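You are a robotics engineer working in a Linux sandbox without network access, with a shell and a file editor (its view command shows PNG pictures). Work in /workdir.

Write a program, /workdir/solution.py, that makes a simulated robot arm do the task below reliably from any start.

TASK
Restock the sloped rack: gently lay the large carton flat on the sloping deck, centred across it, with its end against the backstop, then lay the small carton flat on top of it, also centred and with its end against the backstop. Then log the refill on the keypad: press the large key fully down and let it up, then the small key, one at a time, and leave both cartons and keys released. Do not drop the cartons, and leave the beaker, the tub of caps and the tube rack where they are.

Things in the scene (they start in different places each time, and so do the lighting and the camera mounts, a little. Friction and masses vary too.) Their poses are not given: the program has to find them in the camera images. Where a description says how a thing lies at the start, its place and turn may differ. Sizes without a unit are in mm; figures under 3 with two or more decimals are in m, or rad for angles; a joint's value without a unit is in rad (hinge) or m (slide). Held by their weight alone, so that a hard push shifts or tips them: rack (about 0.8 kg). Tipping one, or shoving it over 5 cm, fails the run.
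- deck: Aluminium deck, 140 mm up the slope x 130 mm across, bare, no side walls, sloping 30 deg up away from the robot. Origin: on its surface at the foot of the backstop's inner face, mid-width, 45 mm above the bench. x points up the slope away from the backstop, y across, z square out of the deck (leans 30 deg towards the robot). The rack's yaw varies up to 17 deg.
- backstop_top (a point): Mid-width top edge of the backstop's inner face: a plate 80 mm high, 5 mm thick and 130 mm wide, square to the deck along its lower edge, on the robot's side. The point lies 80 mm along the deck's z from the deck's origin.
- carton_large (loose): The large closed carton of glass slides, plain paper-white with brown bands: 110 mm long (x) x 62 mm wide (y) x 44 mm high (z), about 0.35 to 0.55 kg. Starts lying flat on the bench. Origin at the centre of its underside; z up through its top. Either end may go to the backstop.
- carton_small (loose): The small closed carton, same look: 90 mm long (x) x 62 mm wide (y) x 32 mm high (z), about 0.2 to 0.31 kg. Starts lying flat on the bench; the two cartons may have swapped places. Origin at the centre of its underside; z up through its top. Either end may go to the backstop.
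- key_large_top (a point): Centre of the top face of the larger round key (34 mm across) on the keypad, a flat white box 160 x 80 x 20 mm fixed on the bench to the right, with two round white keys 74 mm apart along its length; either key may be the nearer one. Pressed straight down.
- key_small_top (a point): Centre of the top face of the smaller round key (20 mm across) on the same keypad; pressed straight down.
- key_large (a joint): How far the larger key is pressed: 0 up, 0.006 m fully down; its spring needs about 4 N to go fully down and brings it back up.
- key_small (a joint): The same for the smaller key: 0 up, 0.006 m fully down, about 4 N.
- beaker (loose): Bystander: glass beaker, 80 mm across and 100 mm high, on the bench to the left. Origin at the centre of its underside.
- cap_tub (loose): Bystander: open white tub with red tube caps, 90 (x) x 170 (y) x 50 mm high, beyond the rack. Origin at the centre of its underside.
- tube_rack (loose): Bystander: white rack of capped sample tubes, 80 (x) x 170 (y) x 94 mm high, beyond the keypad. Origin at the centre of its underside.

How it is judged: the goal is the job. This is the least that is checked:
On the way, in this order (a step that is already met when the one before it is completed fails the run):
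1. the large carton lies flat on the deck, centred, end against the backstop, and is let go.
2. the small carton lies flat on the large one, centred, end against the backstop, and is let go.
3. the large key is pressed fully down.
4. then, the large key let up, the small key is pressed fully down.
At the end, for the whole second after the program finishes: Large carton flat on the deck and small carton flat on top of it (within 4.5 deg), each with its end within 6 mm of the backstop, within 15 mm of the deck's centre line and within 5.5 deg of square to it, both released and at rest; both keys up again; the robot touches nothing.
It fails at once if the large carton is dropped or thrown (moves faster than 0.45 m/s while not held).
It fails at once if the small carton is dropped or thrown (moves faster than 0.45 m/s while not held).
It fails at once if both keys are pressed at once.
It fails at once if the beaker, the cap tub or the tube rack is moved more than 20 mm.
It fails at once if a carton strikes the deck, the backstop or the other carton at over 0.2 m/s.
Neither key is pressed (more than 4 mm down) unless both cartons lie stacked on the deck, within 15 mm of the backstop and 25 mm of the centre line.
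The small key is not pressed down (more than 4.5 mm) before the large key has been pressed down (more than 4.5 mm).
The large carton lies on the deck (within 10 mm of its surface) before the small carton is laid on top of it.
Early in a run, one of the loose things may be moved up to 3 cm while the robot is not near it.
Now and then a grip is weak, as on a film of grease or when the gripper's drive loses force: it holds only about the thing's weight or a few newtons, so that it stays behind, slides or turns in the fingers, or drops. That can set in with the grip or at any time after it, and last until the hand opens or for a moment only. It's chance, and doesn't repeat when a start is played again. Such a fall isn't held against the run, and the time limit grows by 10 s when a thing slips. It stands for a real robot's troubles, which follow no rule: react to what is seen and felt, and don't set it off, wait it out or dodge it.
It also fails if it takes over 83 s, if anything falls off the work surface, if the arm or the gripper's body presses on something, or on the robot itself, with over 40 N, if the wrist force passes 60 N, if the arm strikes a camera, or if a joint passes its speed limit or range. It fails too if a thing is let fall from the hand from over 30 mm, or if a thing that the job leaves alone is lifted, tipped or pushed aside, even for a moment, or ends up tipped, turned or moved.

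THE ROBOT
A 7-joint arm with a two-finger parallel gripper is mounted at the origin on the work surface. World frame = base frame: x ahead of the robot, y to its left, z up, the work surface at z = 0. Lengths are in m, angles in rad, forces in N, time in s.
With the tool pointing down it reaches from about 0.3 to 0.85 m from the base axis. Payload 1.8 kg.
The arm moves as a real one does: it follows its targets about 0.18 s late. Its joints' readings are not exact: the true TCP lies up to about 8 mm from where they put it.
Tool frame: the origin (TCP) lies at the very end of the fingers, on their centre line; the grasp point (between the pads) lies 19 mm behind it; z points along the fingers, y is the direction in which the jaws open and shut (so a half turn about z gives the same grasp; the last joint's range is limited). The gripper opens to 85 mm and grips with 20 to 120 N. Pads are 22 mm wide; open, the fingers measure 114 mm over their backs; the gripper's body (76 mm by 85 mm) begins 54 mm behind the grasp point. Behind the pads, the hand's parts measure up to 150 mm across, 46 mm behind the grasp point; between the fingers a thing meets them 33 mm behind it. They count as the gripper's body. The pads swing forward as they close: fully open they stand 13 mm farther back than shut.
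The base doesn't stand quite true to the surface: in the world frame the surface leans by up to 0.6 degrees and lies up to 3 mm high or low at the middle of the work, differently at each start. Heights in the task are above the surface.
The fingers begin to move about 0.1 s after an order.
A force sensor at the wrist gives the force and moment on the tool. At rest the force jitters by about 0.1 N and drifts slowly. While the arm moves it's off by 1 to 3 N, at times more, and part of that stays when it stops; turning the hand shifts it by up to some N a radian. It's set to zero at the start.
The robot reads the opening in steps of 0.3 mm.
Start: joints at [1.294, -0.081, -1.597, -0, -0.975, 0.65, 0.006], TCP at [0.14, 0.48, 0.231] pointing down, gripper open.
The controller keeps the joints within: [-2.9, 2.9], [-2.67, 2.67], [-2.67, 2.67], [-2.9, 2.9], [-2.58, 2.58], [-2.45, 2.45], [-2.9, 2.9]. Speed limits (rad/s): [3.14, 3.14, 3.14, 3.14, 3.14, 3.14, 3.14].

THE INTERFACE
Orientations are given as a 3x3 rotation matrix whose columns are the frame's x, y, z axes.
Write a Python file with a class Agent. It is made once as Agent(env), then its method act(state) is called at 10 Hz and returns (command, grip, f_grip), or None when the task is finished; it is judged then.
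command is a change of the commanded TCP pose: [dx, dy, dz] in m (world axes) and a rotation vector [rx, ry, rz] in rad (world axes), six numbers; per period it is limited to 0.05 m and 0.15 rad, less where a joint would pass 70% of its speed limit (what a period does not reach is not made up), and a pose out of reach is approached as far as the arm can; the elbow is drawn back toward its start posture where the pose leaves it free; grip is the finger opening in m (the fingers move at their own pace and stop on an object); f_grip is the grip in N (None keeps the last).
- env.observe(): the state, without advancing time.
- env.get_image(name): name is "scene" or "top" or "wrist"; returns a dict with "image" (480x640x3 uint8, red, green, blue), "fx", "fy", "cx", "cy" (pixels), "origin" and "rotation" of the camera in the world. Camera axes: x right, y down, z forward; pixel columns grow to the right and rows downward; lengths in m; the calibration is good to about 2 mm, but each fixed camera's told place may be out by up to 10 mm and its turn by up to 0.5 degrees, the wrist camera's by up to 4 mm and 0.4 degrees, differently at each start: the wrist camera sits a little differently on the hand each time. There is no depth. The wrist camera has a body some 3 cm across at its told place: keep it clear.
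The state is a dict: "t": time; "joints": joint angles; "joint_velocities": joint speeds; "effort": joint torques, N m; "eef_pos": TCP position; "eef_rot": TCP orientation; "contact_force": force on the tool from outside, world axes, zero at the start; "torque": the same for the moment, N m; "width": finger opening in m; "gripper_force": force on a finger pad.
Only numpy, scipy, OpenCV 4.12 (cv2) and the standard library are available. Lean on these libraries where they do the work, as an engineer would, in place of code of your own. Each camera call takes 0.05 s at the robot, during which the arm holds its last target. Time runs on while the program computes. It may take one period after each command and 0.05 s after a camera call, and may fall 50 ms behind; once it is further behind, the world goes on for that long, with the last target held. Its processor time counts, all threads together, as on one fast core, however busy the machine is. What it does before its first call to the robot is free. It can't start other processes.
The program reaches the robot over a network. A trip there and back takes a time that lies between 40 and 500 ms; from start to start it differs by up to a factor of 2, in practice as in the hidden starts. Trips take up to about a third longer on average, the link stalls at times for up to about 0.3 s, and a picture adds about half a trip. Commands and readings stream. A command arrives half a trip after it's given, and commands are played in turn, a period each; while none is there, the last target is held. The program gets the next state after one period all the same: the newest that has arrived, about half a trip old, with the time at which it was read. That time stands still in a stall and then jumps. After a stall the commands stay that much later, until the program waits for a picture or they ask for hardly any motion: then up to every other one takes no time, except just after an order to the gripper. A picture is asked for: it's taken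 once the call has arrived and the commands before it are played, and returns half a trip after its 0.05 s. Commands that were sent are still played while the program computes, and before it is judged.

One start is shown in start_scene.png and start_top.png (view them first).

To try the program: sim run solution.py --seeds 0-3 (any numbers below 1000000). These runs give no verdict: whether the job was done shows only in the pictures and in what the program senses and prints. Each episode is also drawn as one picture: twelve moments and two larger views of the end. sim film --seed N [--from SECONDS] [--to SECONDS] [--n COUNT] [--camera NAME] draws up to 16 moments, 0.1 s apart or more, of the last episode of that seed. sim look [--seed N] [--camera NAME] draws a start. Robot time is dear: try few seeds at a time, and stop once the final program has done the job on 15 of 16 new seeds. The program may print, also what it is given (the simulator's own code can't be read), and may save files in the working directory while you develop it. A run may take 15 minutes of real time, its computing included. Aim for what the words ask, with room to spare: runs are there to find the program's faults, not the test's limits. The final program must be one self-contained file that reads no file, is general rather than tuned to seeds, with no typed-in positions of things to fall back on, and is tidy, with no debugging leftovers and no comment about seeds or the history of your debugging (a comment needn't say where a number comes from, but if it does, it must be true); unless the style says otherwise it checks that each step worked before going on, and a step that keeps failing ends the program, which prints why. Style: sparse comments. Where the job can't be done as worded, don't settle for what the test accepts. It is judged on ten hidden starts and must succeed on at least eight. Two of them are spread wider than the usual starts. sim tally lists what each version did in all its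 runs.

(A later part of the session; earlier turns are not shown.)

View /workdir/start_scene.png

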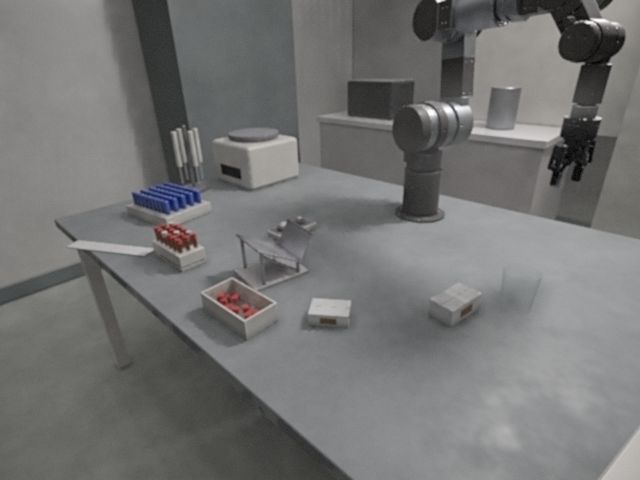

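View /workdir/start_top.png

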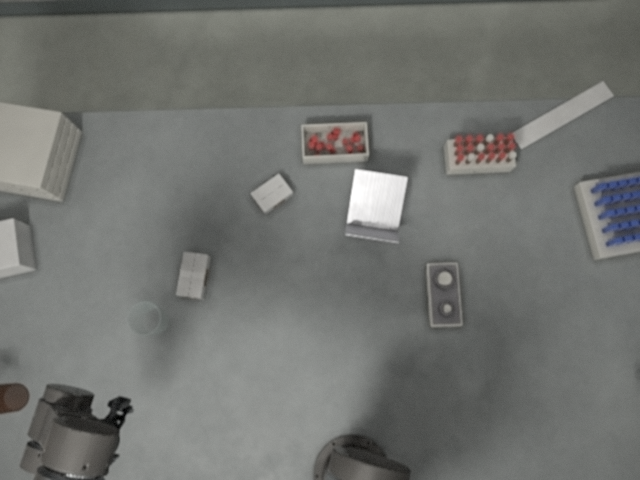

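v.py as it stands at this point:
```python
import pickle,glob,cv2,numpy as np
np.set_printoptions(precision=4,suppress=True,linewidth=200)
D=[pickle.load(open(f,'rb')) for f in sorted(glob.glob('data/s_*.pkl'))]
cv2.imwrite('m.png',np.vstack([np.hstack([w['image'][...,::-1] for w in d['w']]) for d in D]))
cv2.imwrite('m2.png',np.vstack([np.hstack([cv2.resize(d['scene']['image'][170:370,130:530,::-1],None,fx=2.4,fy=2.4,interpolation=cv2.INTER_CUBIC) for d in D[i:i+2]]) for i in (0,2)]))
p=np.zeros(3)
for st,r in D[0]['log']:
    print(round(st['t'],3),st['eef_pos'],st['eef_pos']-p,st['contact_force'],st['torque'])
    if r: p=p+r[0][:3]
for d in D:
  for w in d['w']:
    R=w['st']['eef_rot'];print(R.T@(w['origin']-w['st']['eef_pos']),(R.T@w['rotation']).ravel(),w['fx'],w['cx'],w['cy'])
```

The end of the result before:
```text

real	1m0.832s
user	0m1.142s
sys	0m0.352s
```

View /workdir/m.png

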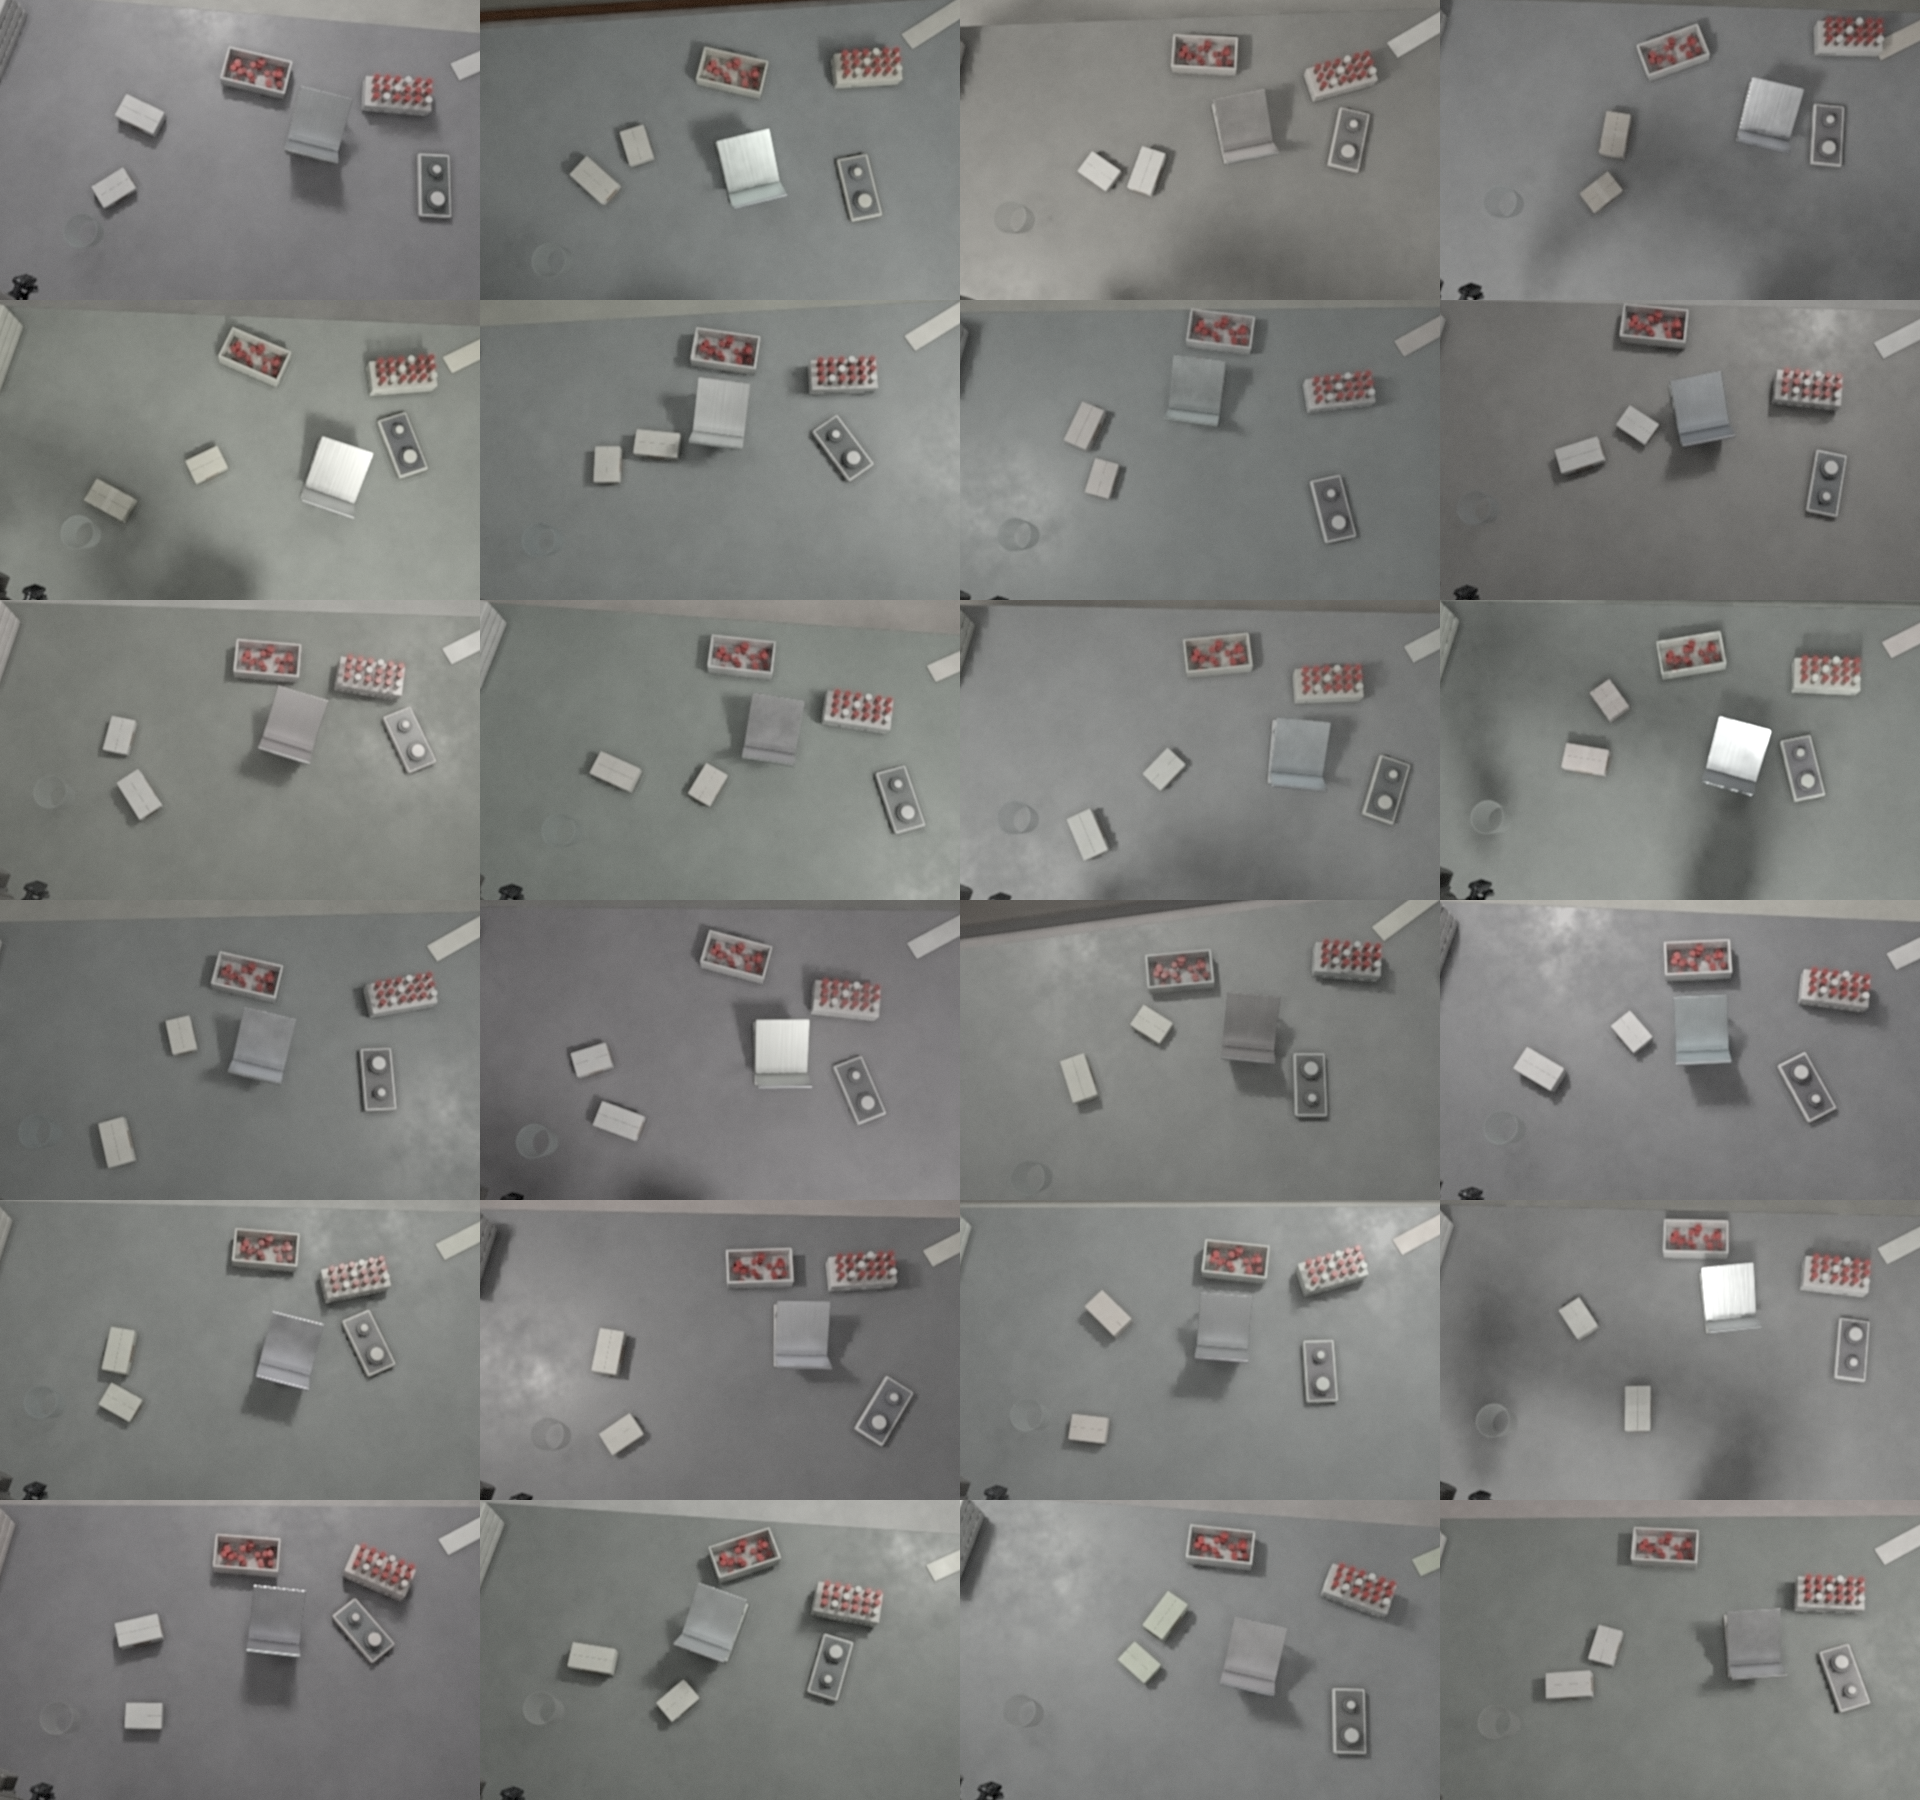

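```bash
cd /workdir; cat > vis.py <<'E'
"""Stack two cartons on the sloped rack, then press the large and the small key."""
from itertools import product

import cv2
import numpy as np
from scipy.optimize import least_squares
from scipy.spatial.transform import Rotation

cv2.setNumThreads(1)
inv, norm, rad = np.linalg.inv, np.linalg.norm, np.radians

CARTONS = {"large": (0.110, 0.062, 0.044), "small": (0.090, 0.062, 0.032)}
DECK_LENGTH, DECK_WIDTH, DECK_HEIGHT, STOP_HEIGHT, SLOPE = 0.140, 0.130, 0.045, 0.080, rad(30)
KEYPAD = (0.160, 0.080, 0.020)
KEYS = {"large": (0.037, 0.017), "small": (-0.037, 0.010)}  # place along the keypad, radius
KEY_HEIGHT = 0.036
BEAKER_RADIUS, BEAKER_HEIGHT = 0.040, 0.100
OPEN = 0.085
FREE_ROWS = 315  # the hand hides the wrist picture below this row


class Failure(Exception):
    pass


# Geometry. Poses are 4x4 matrices; an outline is an (n, 2, 3) array of edges, inside on the left.

def pose(x=0.0, y=0.0, z=0.0, yaw=0.0, pitch=0.0):
    c, s, cp, sp = np.cos(yaw), np.sin(yaw), np.cos(pitch), np.sin(pitch)
    return np.array([[c * cp, -s, c * sp, x], [s * cp, c, s * sp, y], [-sp, 0, cp, z], [0, 0, 0, 1]])


DOWN = np.diag([1.0, -1.0, -1.0, 1.0])


def frame(position, rotation):
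    T = np.eye(4)
    T[:3, :3], T[:3, 3] = rotation, position
    return T


def twist(v):
    return frame(v[:3], Rotation.from_rotvec(v[3:]).as_matrix())


def apply(T, points):
    return np.asarray(points) @ T[:3, :3].T + T[:3, 3]


def difference(a, b):
    return np.r_[b[:3, 3] - a[:3, 3], Rotation.from_matrix(b[:3, :3] @ a[:3, :3].T).as_rotvec()]


def yaw_of(T):
    return np.arctan2(-T[0, 1], T[1, 1]) if T[2, 2] > 0 else np.arctan2(T[0, 1], -T[1, 1])


def wrap(angle):
    return (angle + np.pi) % (2 * np.pi) - np.pi


def span(reach, step):
    n = round(reach / step)
    return step * np.arange(-n, n + 1)


def polygon(corners):
    return np.stack([corners, np.roll(corners, -1, axis=0)], axis=1)


def rectangle(size):
    return polygon(np.array([[1, -1, 2], [1, 1, 2], [-1, 1, 2], [-1, -1, 2]]) * np.array(size) / 2)


def circle(x, radius, z, n=24):
    a = np.linspace(0, 2 * np.pi, n, endpoint=False)
    return polygon(np.c_[x + radius * np.cos(a), radius * np.sin(a), np.full(n, z)])


def subdivide(outline, step):
    runs = [np.linspace(a, b, max(1, round(norm(b - a) / step)) + 1) for a, b in outline]
    return np.concatenate([np.stack([r[:-1], r[1:]], axis=1) for r in runs])


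DECK_OUTLINE = rectangle((DECK_LENGTH, DECK_WIDTH, 0)) + [DECK_LENGTH / 2, 0, 0]
STOP_OUTLINE = apply(pose(z=STOP_HEIGHT / 2, pitch=-np.pi / 2), rectangle((STOP_HEIGHT, DECK_WIDTH, 0)))
RACK_OUTLINE = np.concatenate([DECK_OUTLINE, STOP_OUTLINE[[0, 1, 3]]])
KEY_OUTLINE = np.concatenate([circle(x, r, KEY_HEIGHT, 16) for x, r in KEYS.values()])


class View:
    """A calibrated picture in which outlines are searched for and fitted."""

    def __init__(self, picture, correction=np.eye(4), rows=480):
        self.camera = frame(picture["origin"], picture["rotation"]) @ correction
        K = np.array([[picture["fx"], 0, picture["cx"]], [0, picture["fy"], picture["cy"]], [0, 0, 1]])
        self.P = K @ inv(self.camera)[:3]
        self.colour = cv2.log(picture["image"][:rows].astype(np.float32) + 20)
        self.grey = cv2.cvtColor(self.colour, cv2.COLOR_RGB2GRAY)

    def project(self, T, points):
        h = apply(self.P @ T, points)
        return h[..., :2] / h[..., 2:]

    def inside(self, pixels):
        return np.all((pixels > 3) & (pixels < np.array(self.grey.shape[::-1]) - 4), axis=-1)

    def rectify(self, plane, half, step):
        """Resample the picture on a plane; also return the map from pixels to plane coordinates."""
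        n = round(half / step)
        grid = np.array([[step, 0, -n * step], [0, step, -n * step], [0, 0, 0], [0, 0, 1]])
        flags = cv2.INTER_LINEAR | cv2.WARP_INVERSE_MAP
        flat = cv2.warpPerspective(self.grey, self.P @ plane @ grid, (2 * n + 1,) * 2, flags=flags,
                                   borderMode=cv2.BORDER_REPLICATE)
        return flat, grid

    def find_boxes(self, plane, size, reach, step, yaws, bright=True, contrast=0.02, count=1):
        """Return (score, pose) of the boxes on a plane whose top edges show best, best first."""
        a, b = round(size[0] / 2 / step), round(size[1] / 2 / step)
        found = []
        for yaw in yaws:
            turned = plane @ pose(yaw=yaw)
            flat, grid = self.rectify(turned @ pose(z=size[2]), reach + a * step, step)
            flat = cv2.GaussianBlur(flat, (5, 5), 0.9)
            gx, gy = (cv2.Sobel(flat, cv2.CV_32F, *d, scale=0.125) for d in ((1, 0), (0, 1)))
            level = cv2.magnitude(gx, gy) + contrast
            ends, sides = cv2.blur(gx / level, (1, 2 * b - 1)), cv2.blur(gy / level, (2 * a - 1, 1))
            n = len(flat) - a
            edges = np.array([ends[a:n, :n - a], -ends[a:n, 2 * a:],
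                              sides[a - b:n - b, a:n], -sides[a + b:n + b, a:n]])
            edges = edges if bright else abs(edges)
            score = (edges.mean(axis=0) + edges.min(axis=0)) / 2
            for _ in range(count):
                _, best, _, (u, v) = cv2.minMaxLoc(score)
                found.append((best, turned @ pose(*grid[:2] @ [u + a, v + a, 1])))
                cv2.circle(score, (u, v), 4, -1, -1)
        return sorted(found, key=lambda f: -f[0])

    def score(self, poses, outline, blur, contrast=0.006):
        """How well the picture's edges follow an outline in each of the poses."""
        smooth = cv2.GaussianBlur(self.grey, (0, 0), blur)
        gradient = np.dstack([cv2.Sobel(smooth, cv2.CV_32F, *d, scale=0.125) for d in ((1, 0), (0, 1))])
        M = self.P @ np.array(poses)
        h = subdivide(outline, 0.008).reshape(-1, 3) @ M[:, :, :3].transpose(0, 2, 1) + M[:, None, :, 3]
        ends = h[..., :2] / h[..., 2:]
        middle, along = (ends[:, 1::2] + ends[:, ::2]) / 2, ends[:, 1::2] - ends[:, ::2]
        along /= norm(along, axis=-1, keepdims=True) + 1e-9
        seen = self.inside(middle)
        pixel = np.rint(middle * seen[..., None]).astype(int)
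        g = gradient[pixel[..., 1], pixel[..., 0]]
        g /= norm(g, axis=-1, keepdims=True) + contrast
        match = abs(g[..., 0] * along[..., 1] - g[..., 1] * along[..., 0]) - abs((g * along).sum(axis=-1))
        return (match * seen).sum(axis=1) / (seen.sum(axis=1) + 3)

    def edge_points(self, ends, window, polarity):
        """Search across each projected piece for the nearest clear edge."""
        along = ends[:, 1] - ends[:, 0]
        inward = along[:, ::-1] * [1, -1] / norm(along, axis=1, keepdims=True)
        offsets = span(window + 1, 0.25)
        samples = (ends[:, None, None, 0] + np.linspace(0.1, 0.9, 9)[:, None, None] * along[:, None, None]
                   + offsets[:, None] * inward[:, None, None])
        strips = cv2.remap(self.colour, samples.reshape(-1, len(offsets), 2).astype(np.float32), None,
                           cv2.INTER_LINEAR, borderMode=cv2.BORDER_REPLICATE)
        profile = strips.reshape(len(ends), 9, -1, 3).mean(axis=1)
        slope = np.gradient(cv2.GaussianBlur(profile, (13, 1), 2.5), 0.25, axis=1)
        strength = np.sqrt((slope ** 2).mean(axis=2))
        strength[polarity * slope.mean(axis=2) < 0] *= 0.25
        best = np.argmax(np.sqrt(strength) * np.exp(-0.5 * (offsets / window) ** 2), axis=1)
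        return ends.mean(axis=1) + offsets[best, None] * inward, inward, strength[range(len(ends)), best]

    def fit(self, guess, outline, freedom, polarity=0, windows=(7, 4, 2.5), step=0.007):
        """Fit an outline to the edges; return its pose and the share of its visible part that matched."""
        pieces, freedom = subdivide(outline, step), np.array(freedom)
        q = np.zeros(6)
        for window in windows:
            ends = self.project(guess @ twist(q * freedom), pieces)
            seen = self.inside(ends).all(axis=1)
            if seen.sum() < 6:
                return guess, 0.0
            points, inward, strength = self.edge_points(ends[seen], window, polarity)
            middles, weight = pieces[seen].mean(axis=1), strength / (strength + 0.01)

            def misfit(q):
                return ((self.project(guess @ twist(q * freedom), middles) - points) * inward).sum(axis=1)

            q = least_squares(lambda q: np.r_[weight * misfit(q), q], q, loss="soft_l1",
                              f_scale=window / 8, max_nfev=15, ftol=1e-3).x
        return guess @ twist(q * freedom), np.mean((abs(misfit(q)) < 1.3) & (strength > 0.012))


WORKSPACE, WORK_REACH = pose(0.575), 0.55  # centred in the arm's reach


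def reachable(T):
    return T[0, 3] > 0.15 and 0.28 < norm(T[:2, 3]) < 0.87


def spot_cartons(top):
    found = {name: [f for f in top.find_boxes(WORKSPACE @ pose(y=0.2), size, 0.42, 0.0032,
                                              rad(np.arange(0, 180, 7.5)), count=2) if reachable(f[1])][:12]
             for name, size in CARTONS.items()}
    pairs = [(a, b) for a, b in product(*found.values()) if norm(a[1][:2, 3] - b[1][:2, 3]) > 0.06]
    if not pairs:
        raise Failure("the two cartons are not in sight")
    return dict(zip(CARTONS, (f[1] for f in max(pairs, key=lambda p: p[0][0] + p[1][0]))))


def spot_racks(top, scene):
    """Likely deck poses, best first. The deck's and the backstop's top edges span a level rectangle."""
    back, front = STOP_HEIGHT * np.sin(SLOPE), DECK_LENGTH * np.cos(SLOPE)
    size = (back + front, DECK_WIDTH, DECK_HEIGHT + DECK_LENGTH * np.sin(SLOPE))
    boxes = top.find_boxes(WORKSPACE, size, 0.3, 0.0027, rad(span(24, 4)), False, 0.006, count=6)
    racks = []
    for _, box in boxes[:30]:
        racks += [box @ pose((back - front) / 2 + x, y, DECK_HEIGHT, yaw, -SLOPE)
                  for x, y, yaw in product(span(0.003, 0.003), span(0.006, 0.003), rad(span(2, 2)))]
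    scores = top.score(racks, RACK_OUTLINE, 0.8) + scene.score(racks, RACK_OUTLINE, 2.0) / 2
    ranked = []
    for i in np.argsort(-scores):
        if all(norm(racks[i][:3, 3] - other[:3, 3]) > 0.03 for other in ranked):
            ranked.append(racks[i])
    return ranked[:3]


def spot_keypad(top):
    boxes = top.find_boxes(WORKSPACE @ pose(y=-0.2), KEYPAD, 0.38, 0.00267, rad(np.arange(0, 180, 5)), count=2)
    pads = [box @ pose(x, y, yaw=yaw) for _, box in boxes[:20] if reachable(box)
            for x, y, yaw in product(span(0.002, 0.002), span(0.002, 0.002), (0, np.pi))]
    if not pads:
        raise Failure("the keypad is not in sight")
    scores = top.score(pads, KEY_OUTLINE, 0.7, 0.03) + top.score(pads, rectangle(KEYPAD), 0.7, 0.03)
    return pads[np.argmax(scores)]


def spot_beaker(view, around, reach, step=0.002):
    """The beaker shows as a faint bright ring, its rim."""
    flat, grid = view.rectify(around @ pose(z=BEAKER_HEIGHT), reach + BEAKER_RADIUS + 0.01, step)
    ridge = np.tanh((cv2.GaussianBlur(flat, (0, 0), 0.8) - cv2.GaussianBlur(flat, (0, 0), 2.0)) / 0.01)
    x, y = np.meshgrid(*[span(BEAKER_RADIUS + 0.01, step)] * 2)
    d = (np.hypot(x, y) - BEAKER_RADIUS + 0.001) / 0.0032
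    ring = ((1 - d ** 2) * np.exp(-d ** 2 / 2)).astype(np.float32)
    _, score, _, corner = cv2.minMaxLoc(cv2.matchTemplate(ridge, ring, cv2.TM_CCOEFF_NORMED))
    return score, around @ pose(*grid[:2] @ np.r_[np.add(corner, len(ring) // 2), 1])
E
cat > t1.py <<'E'
from vis import *
import pickle,glob,time
D=[pickle.load(open(f,'rb')) for f in sorted(glob.glob('data/s_*.pkl'))]
def draw(im,v,T,o,c):
    for a,b in v.project(T,o): cv2.line(im,tuple(np.rint(a*16).astype(int)),tuple(np.rint(b*16).astype(int)),c,1,cv2.LINE_AA,4)
if __name__=='__main__':
  out=[]
  for i in range(1,43):
    im=cv2.imread(f'tops/{i}.png'); p=dict(D[1]['top'],image=im[...,::-1].copy()); v=View(p)
    sc=View(dict(D[1]['scene'],image=np.zeros_like(im)))
    t=[time.process_time()]
    c=spot_cartons(v);t.append(time.process_time())
    r=spot_racks(v,sc);t.append(time.process_time())
    k=spot_keypad(v);t.append(time.process_time())
    s,b=spot_beaker(v,WORKSPACE@pose(y=.35),.38);t.append(time.process_time())
    print(i,np.diff(t).round(2),round(s,2),b[:2,3].round(2),r[0][:2,3].round(2),k[:2,3].round(2),[x[:2,3].round(2) for x in c.values()])
    draw(im,v,c['large'],rectangle(CARTONS['large']),(0,0,255));draw(im,v,c['small'],rectangle(CARTONS['small']),(0,255,0))
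    draw(im,v,r[0],RACK_OUTLINE,(255,0,0));draw(im,v,k,KEY_OUTLINE,(0,0,255));draw(im,v,b,circle(0,.04,.1),(0,255,255))
    out.append(im[130:380,80:530])
  out+=[out[0]*0]*6
  for j,n in enumerate(['m','m2']): cv2.imwrite(n+'.png',np.vstack([np.hstack(out[i:i+4]) for i in range(24*j,24*j+24,4)]))
E
python3 t1.py
```

View /workdir/m.png

View /workdir/m2.png

```text
1 [0.08 0.12 0.09 0.01] 0.68 [0.4  0.55] [ 0.58 -0.07] [ 0.5  -0.36] [array([0.67, 0.15]), array([0.51, 0.36])]
2 [0.07 0.09 0.08 0.  ] 0.28 [0.37 0.46] [ 0.58 -0.06] [ 0.45 -0.39] [array([0.64, 0.26]), array([0.48, 0.29])]
3 [0.07 0.09 0.08 0.  ] 0.31 [0.43 0.53] [ 0.55 -0.07] [ 0.48 -0.24] [array([0.69, 0.26]), array([0.38, 0.35])]
4 [0.07 0.09 0.09 0.01] 0.54 [0.42 0.51] [0.51 0.03] [ 0.41 -0.15] [array([0.62, 0.23]), array([0.4 , 0.25])]
5 [0.07 0.09 0.1  0.01] 0.29 [0.32 0.49] [ 0.48 -0.11] [ 0.62 -0.26] [array([0.49, 0.21]), array([0.49, 0.41])]
6 [0.08 0.09 0.09 0.  ] 0.59 [0.38 0.52] [ 0.59 -0.01] [ 0.58 -0.18] [array([0.55, 0.2 ]), array([0.56, 0.32])]
7 [0.08 0.11 0.1  0.  ] 0.5 [0.36 0.46] [ 0.55 -0.1 ] [ 0.45 -0.41] [array([0.66, 0.34]), array([0.47, 0.4 ])]
8 [0.09 0.11 0.11 0.  ] 0.54 [0.29 0.49] [ 0.45 -0.  ] [ 0.45 -0.27] [array([0.49, 0.4 ]), array([0.58, 0.29])]
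9 [0.07 0.09 0.08 0.  ] 0.33 [0.4  0.54] [ 0.56 -0.04] [ 0.57 -0.3 ] [array([0.51, 0.22]), array([0.51, 0.34])]
10 [0.07 0.09 0.07 0.  ] 0.41 [0.43 0.52] [ 0.58 -0.13] [ 0.58 -0.3 ] [array([0.6 , 0.25]), array([0.46, 0.28])]
11 [0.07 0.09 0.09 0.01] 0.53 [0.36 0.47] [ 0.43 -0.14] [ 0.56 -0.34] [array([0.44, 0.41]), array([0.52, 0.16])]
12 [0.08 0.1  0.1  0.  ] 0.41 [0.34 0.51] [0.6  0.08] [ 0.56 -0.24] [array([0.58, 0.24]), array([0.53, 0.37])]
13 [0.09 0.09 0.09 0.  ] 0.26 [0.35 0.5 ] [0.65 0.09] [ 0.4  -0.25] [array([0.63, 0.37]), array([0.49, 0.33])]
14 [0.07 0.1  0.09 0.  ] 0.45 [0.42 0.58] [0.61 0.01] [ 0.46 -0.29] [array([0.55, 0.33]), array([0.63, 0.19])]
15 [0.07 0.1  0.1  0.01] 0.59 [0.46 0.54] [ 0.57 -0.04] [ 0.57 -0.36] [array([0.45, 0.34]), array([0.61, 0.39])]
16 [0.09 0.1  0.09 0.  ] 0.37 [0.36 0.47] [ 0.55 -0.04] [ 0.42 -0.37] [array([0.51, 0.34]), array([0.47, 0.11])]
17 [0.07 0.1  0.08 0.  ] 0.27 [0.39 0.5 ] [ 0.48 -0.16] [ 0.44 -0.39] [array([0.35, 0.36]), array([0.51, 0.18])]
18 [0.07 0.09 0.09 0.  ] 0.58 [0.4  0.54] [ 0.49 -0.05] [ 0.5  -0.23] [array([0.54, 0.32]), array([0.7 , 0.26])]
19 [0.07 0.1  0.09 0.01] 0.47 [0.36 0.57] [0.51 0.04] [ 0.47 -0.27] [array([0.34, 0.39]), array([0.6 , 0.23])]
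20 [0.07 0.09 0.09 0.  ] 0.57 [0.34 0.53] [ 0.48 -0.07] [ 0.44 -0.27] [array([0.38, 0.33]), array([0.54, 0.41])]
21 [0.07 0.1  0.09 0.  ] 0.42 [0.25 0.49] [ 0.55 -0.04] [ 0.46 -0.2 ] [array([0.49, 0.39]), array([0.63, 0.21])]
22 [0.07 0.1  0.1  0.  ] 0.6 [0.37 0.51] [0.55 0.02] [ 0.45 -0.24] [array([0.52, 0.44]), array([0.61, 0.2 ])]
23 [0.06 0.09 0.08 0.  ] 0.55 [0.44 0.56] [ 0.49 -0.03] [ 0.57 -0.25] [array([0.57, 0.39]), array([0.43, 0.38])]
24 [0.07 0.09 0.09 0.01] 0.28 [0.36 0.5 ] [ 0.53 -0.12] [ 0.39 -0.33] [array([0.56, 0.37]), array([0.35, 0.33])]
25 [0.07 0.09 0.08 0.  ] 0.56 [0.4 0.5] [0.56 0.02] [ 0.49 -0.23] [array([0.66, 0.31]), array([0.37, 0.36])]
26 [0.08 0.09 0.09 0.  ] 0.6 [0.39 0.53] [ 0.62 -0.05] [ 0.54 -0.36] [array([0.41, 0.19]), array([0.65, 0.34])]
27 [0.07 0.09 0.08 0.  ] 0.59 [0.4  0.52] [ 0.57 -0.  ] [ 0.6  -0.24] [array([0.62, 0.34]), array([0.4 , 0.33])]
28 [0.06 0.09 0.08 0.  ] 0.57 [0.42 0.51] [0.57 0.11] [ 0.51 -0.2 ] [array([0.55, 0.4 ]), array([0.43, 0.19])]
29 [0.07 0.1  0.09 0.  ] 0.35 [0.41 0.52] [ 0.49 -0.04] [ 0.37 -0.29] [array([0.65, 0.17]), array([0.53, 0.24])]
30 [0.07 0.1  0.08 0.  ] 0.58 [0.39 0.52] [ 0.51 -0.11] [ 0.47 -0.34] [array([0.48, 0.36]), array([0.58, 0.27])]
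31 [0.07 0.09 0.08 0.  ] 0.58 [0.34 0.55] [0.65 0.01] [ 0.36 -0.31] [array([0.54, 0.25]), array([0.39, 0.18])]
32 [0.07 0.09 0.08 0.  ] 0.27 [0.4 0.5] [ 0.61 -0.02] [ 0.5  -0.18] [array([0.52, 0.42]), array([0.59, 0.29])]
33 [0.07 0.09 0.08 0.  ] 0.55 [0.36 0.54] [ 0.52 -0.01] [ 0.53 -0.36] [array([0.53, 0.23]), array([0.45, 0.35])]
34 [0.08 0.11 0.08 0.  ] 0.5 [0.35 0.47] [ 0.51 -0.08] [ 0.44 -0.31] [array([0.32, 0.32]), array([0.53, 0.21])]
35 [0.07 0.1  0.09 0.  ] 0.64 [0.35 0.57] [ 0.56 -0.07] [ 0.47 -0.42] [array([0.5 , 0.16]), array([0.54, 0.39])]
36 [0.09 0.09 0.09 0.  ] 0.6 [0.33 0.54] [ 0.47 -0.12] [ 0.48 -0.32] [array([0.52, 0.18]), array([0.43, 0.39])]
37 [0.08 0.1  0.09 0.  ] 0.26 [0.38 0.49] [ 0.57 -0.14] [ 0.38 -0.21] [array([0.66, 0.16]), array([0.44, 0.19])]
38 [0.07 0.09 0.08 0.  ] 0.56 [0.37 0.5 ] [ 0.63 -0.12] [ 0.43 -0.26] [array([0.49, 0.19]), array([0.66, 0.2 ])]
39 [0.07 0.09 0.08 0.  ] 0.54 [0.36 0.53] [ 0.56 -0.05] [ 0.54 -0.2 ] [array([0.48, 0.32]), array([0.62, 0.26])]
40 [0.07 0.09 0.08 0.  ] 0.28 [0.39 0.48] [0.53 0.01] [ 0.39 -0.38] [array([0.44, 0.23]), array([0.56, 0.3 ])]
41 [0.07 0.09 0.09 0.  ] 0.51 [0.34 0.57] [0.47 0.08] [ 0.58 -0.28] [array([0.41, 0.36]), array([0.61, 0.38])]
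42 [0.08 0.09 0.09 0.01] 0.53 [0.39 0.54] [0.56 0.03] [ 0.56 -0.27] [array([0.55, 0.34]), array([0.41, 0.35])]
```

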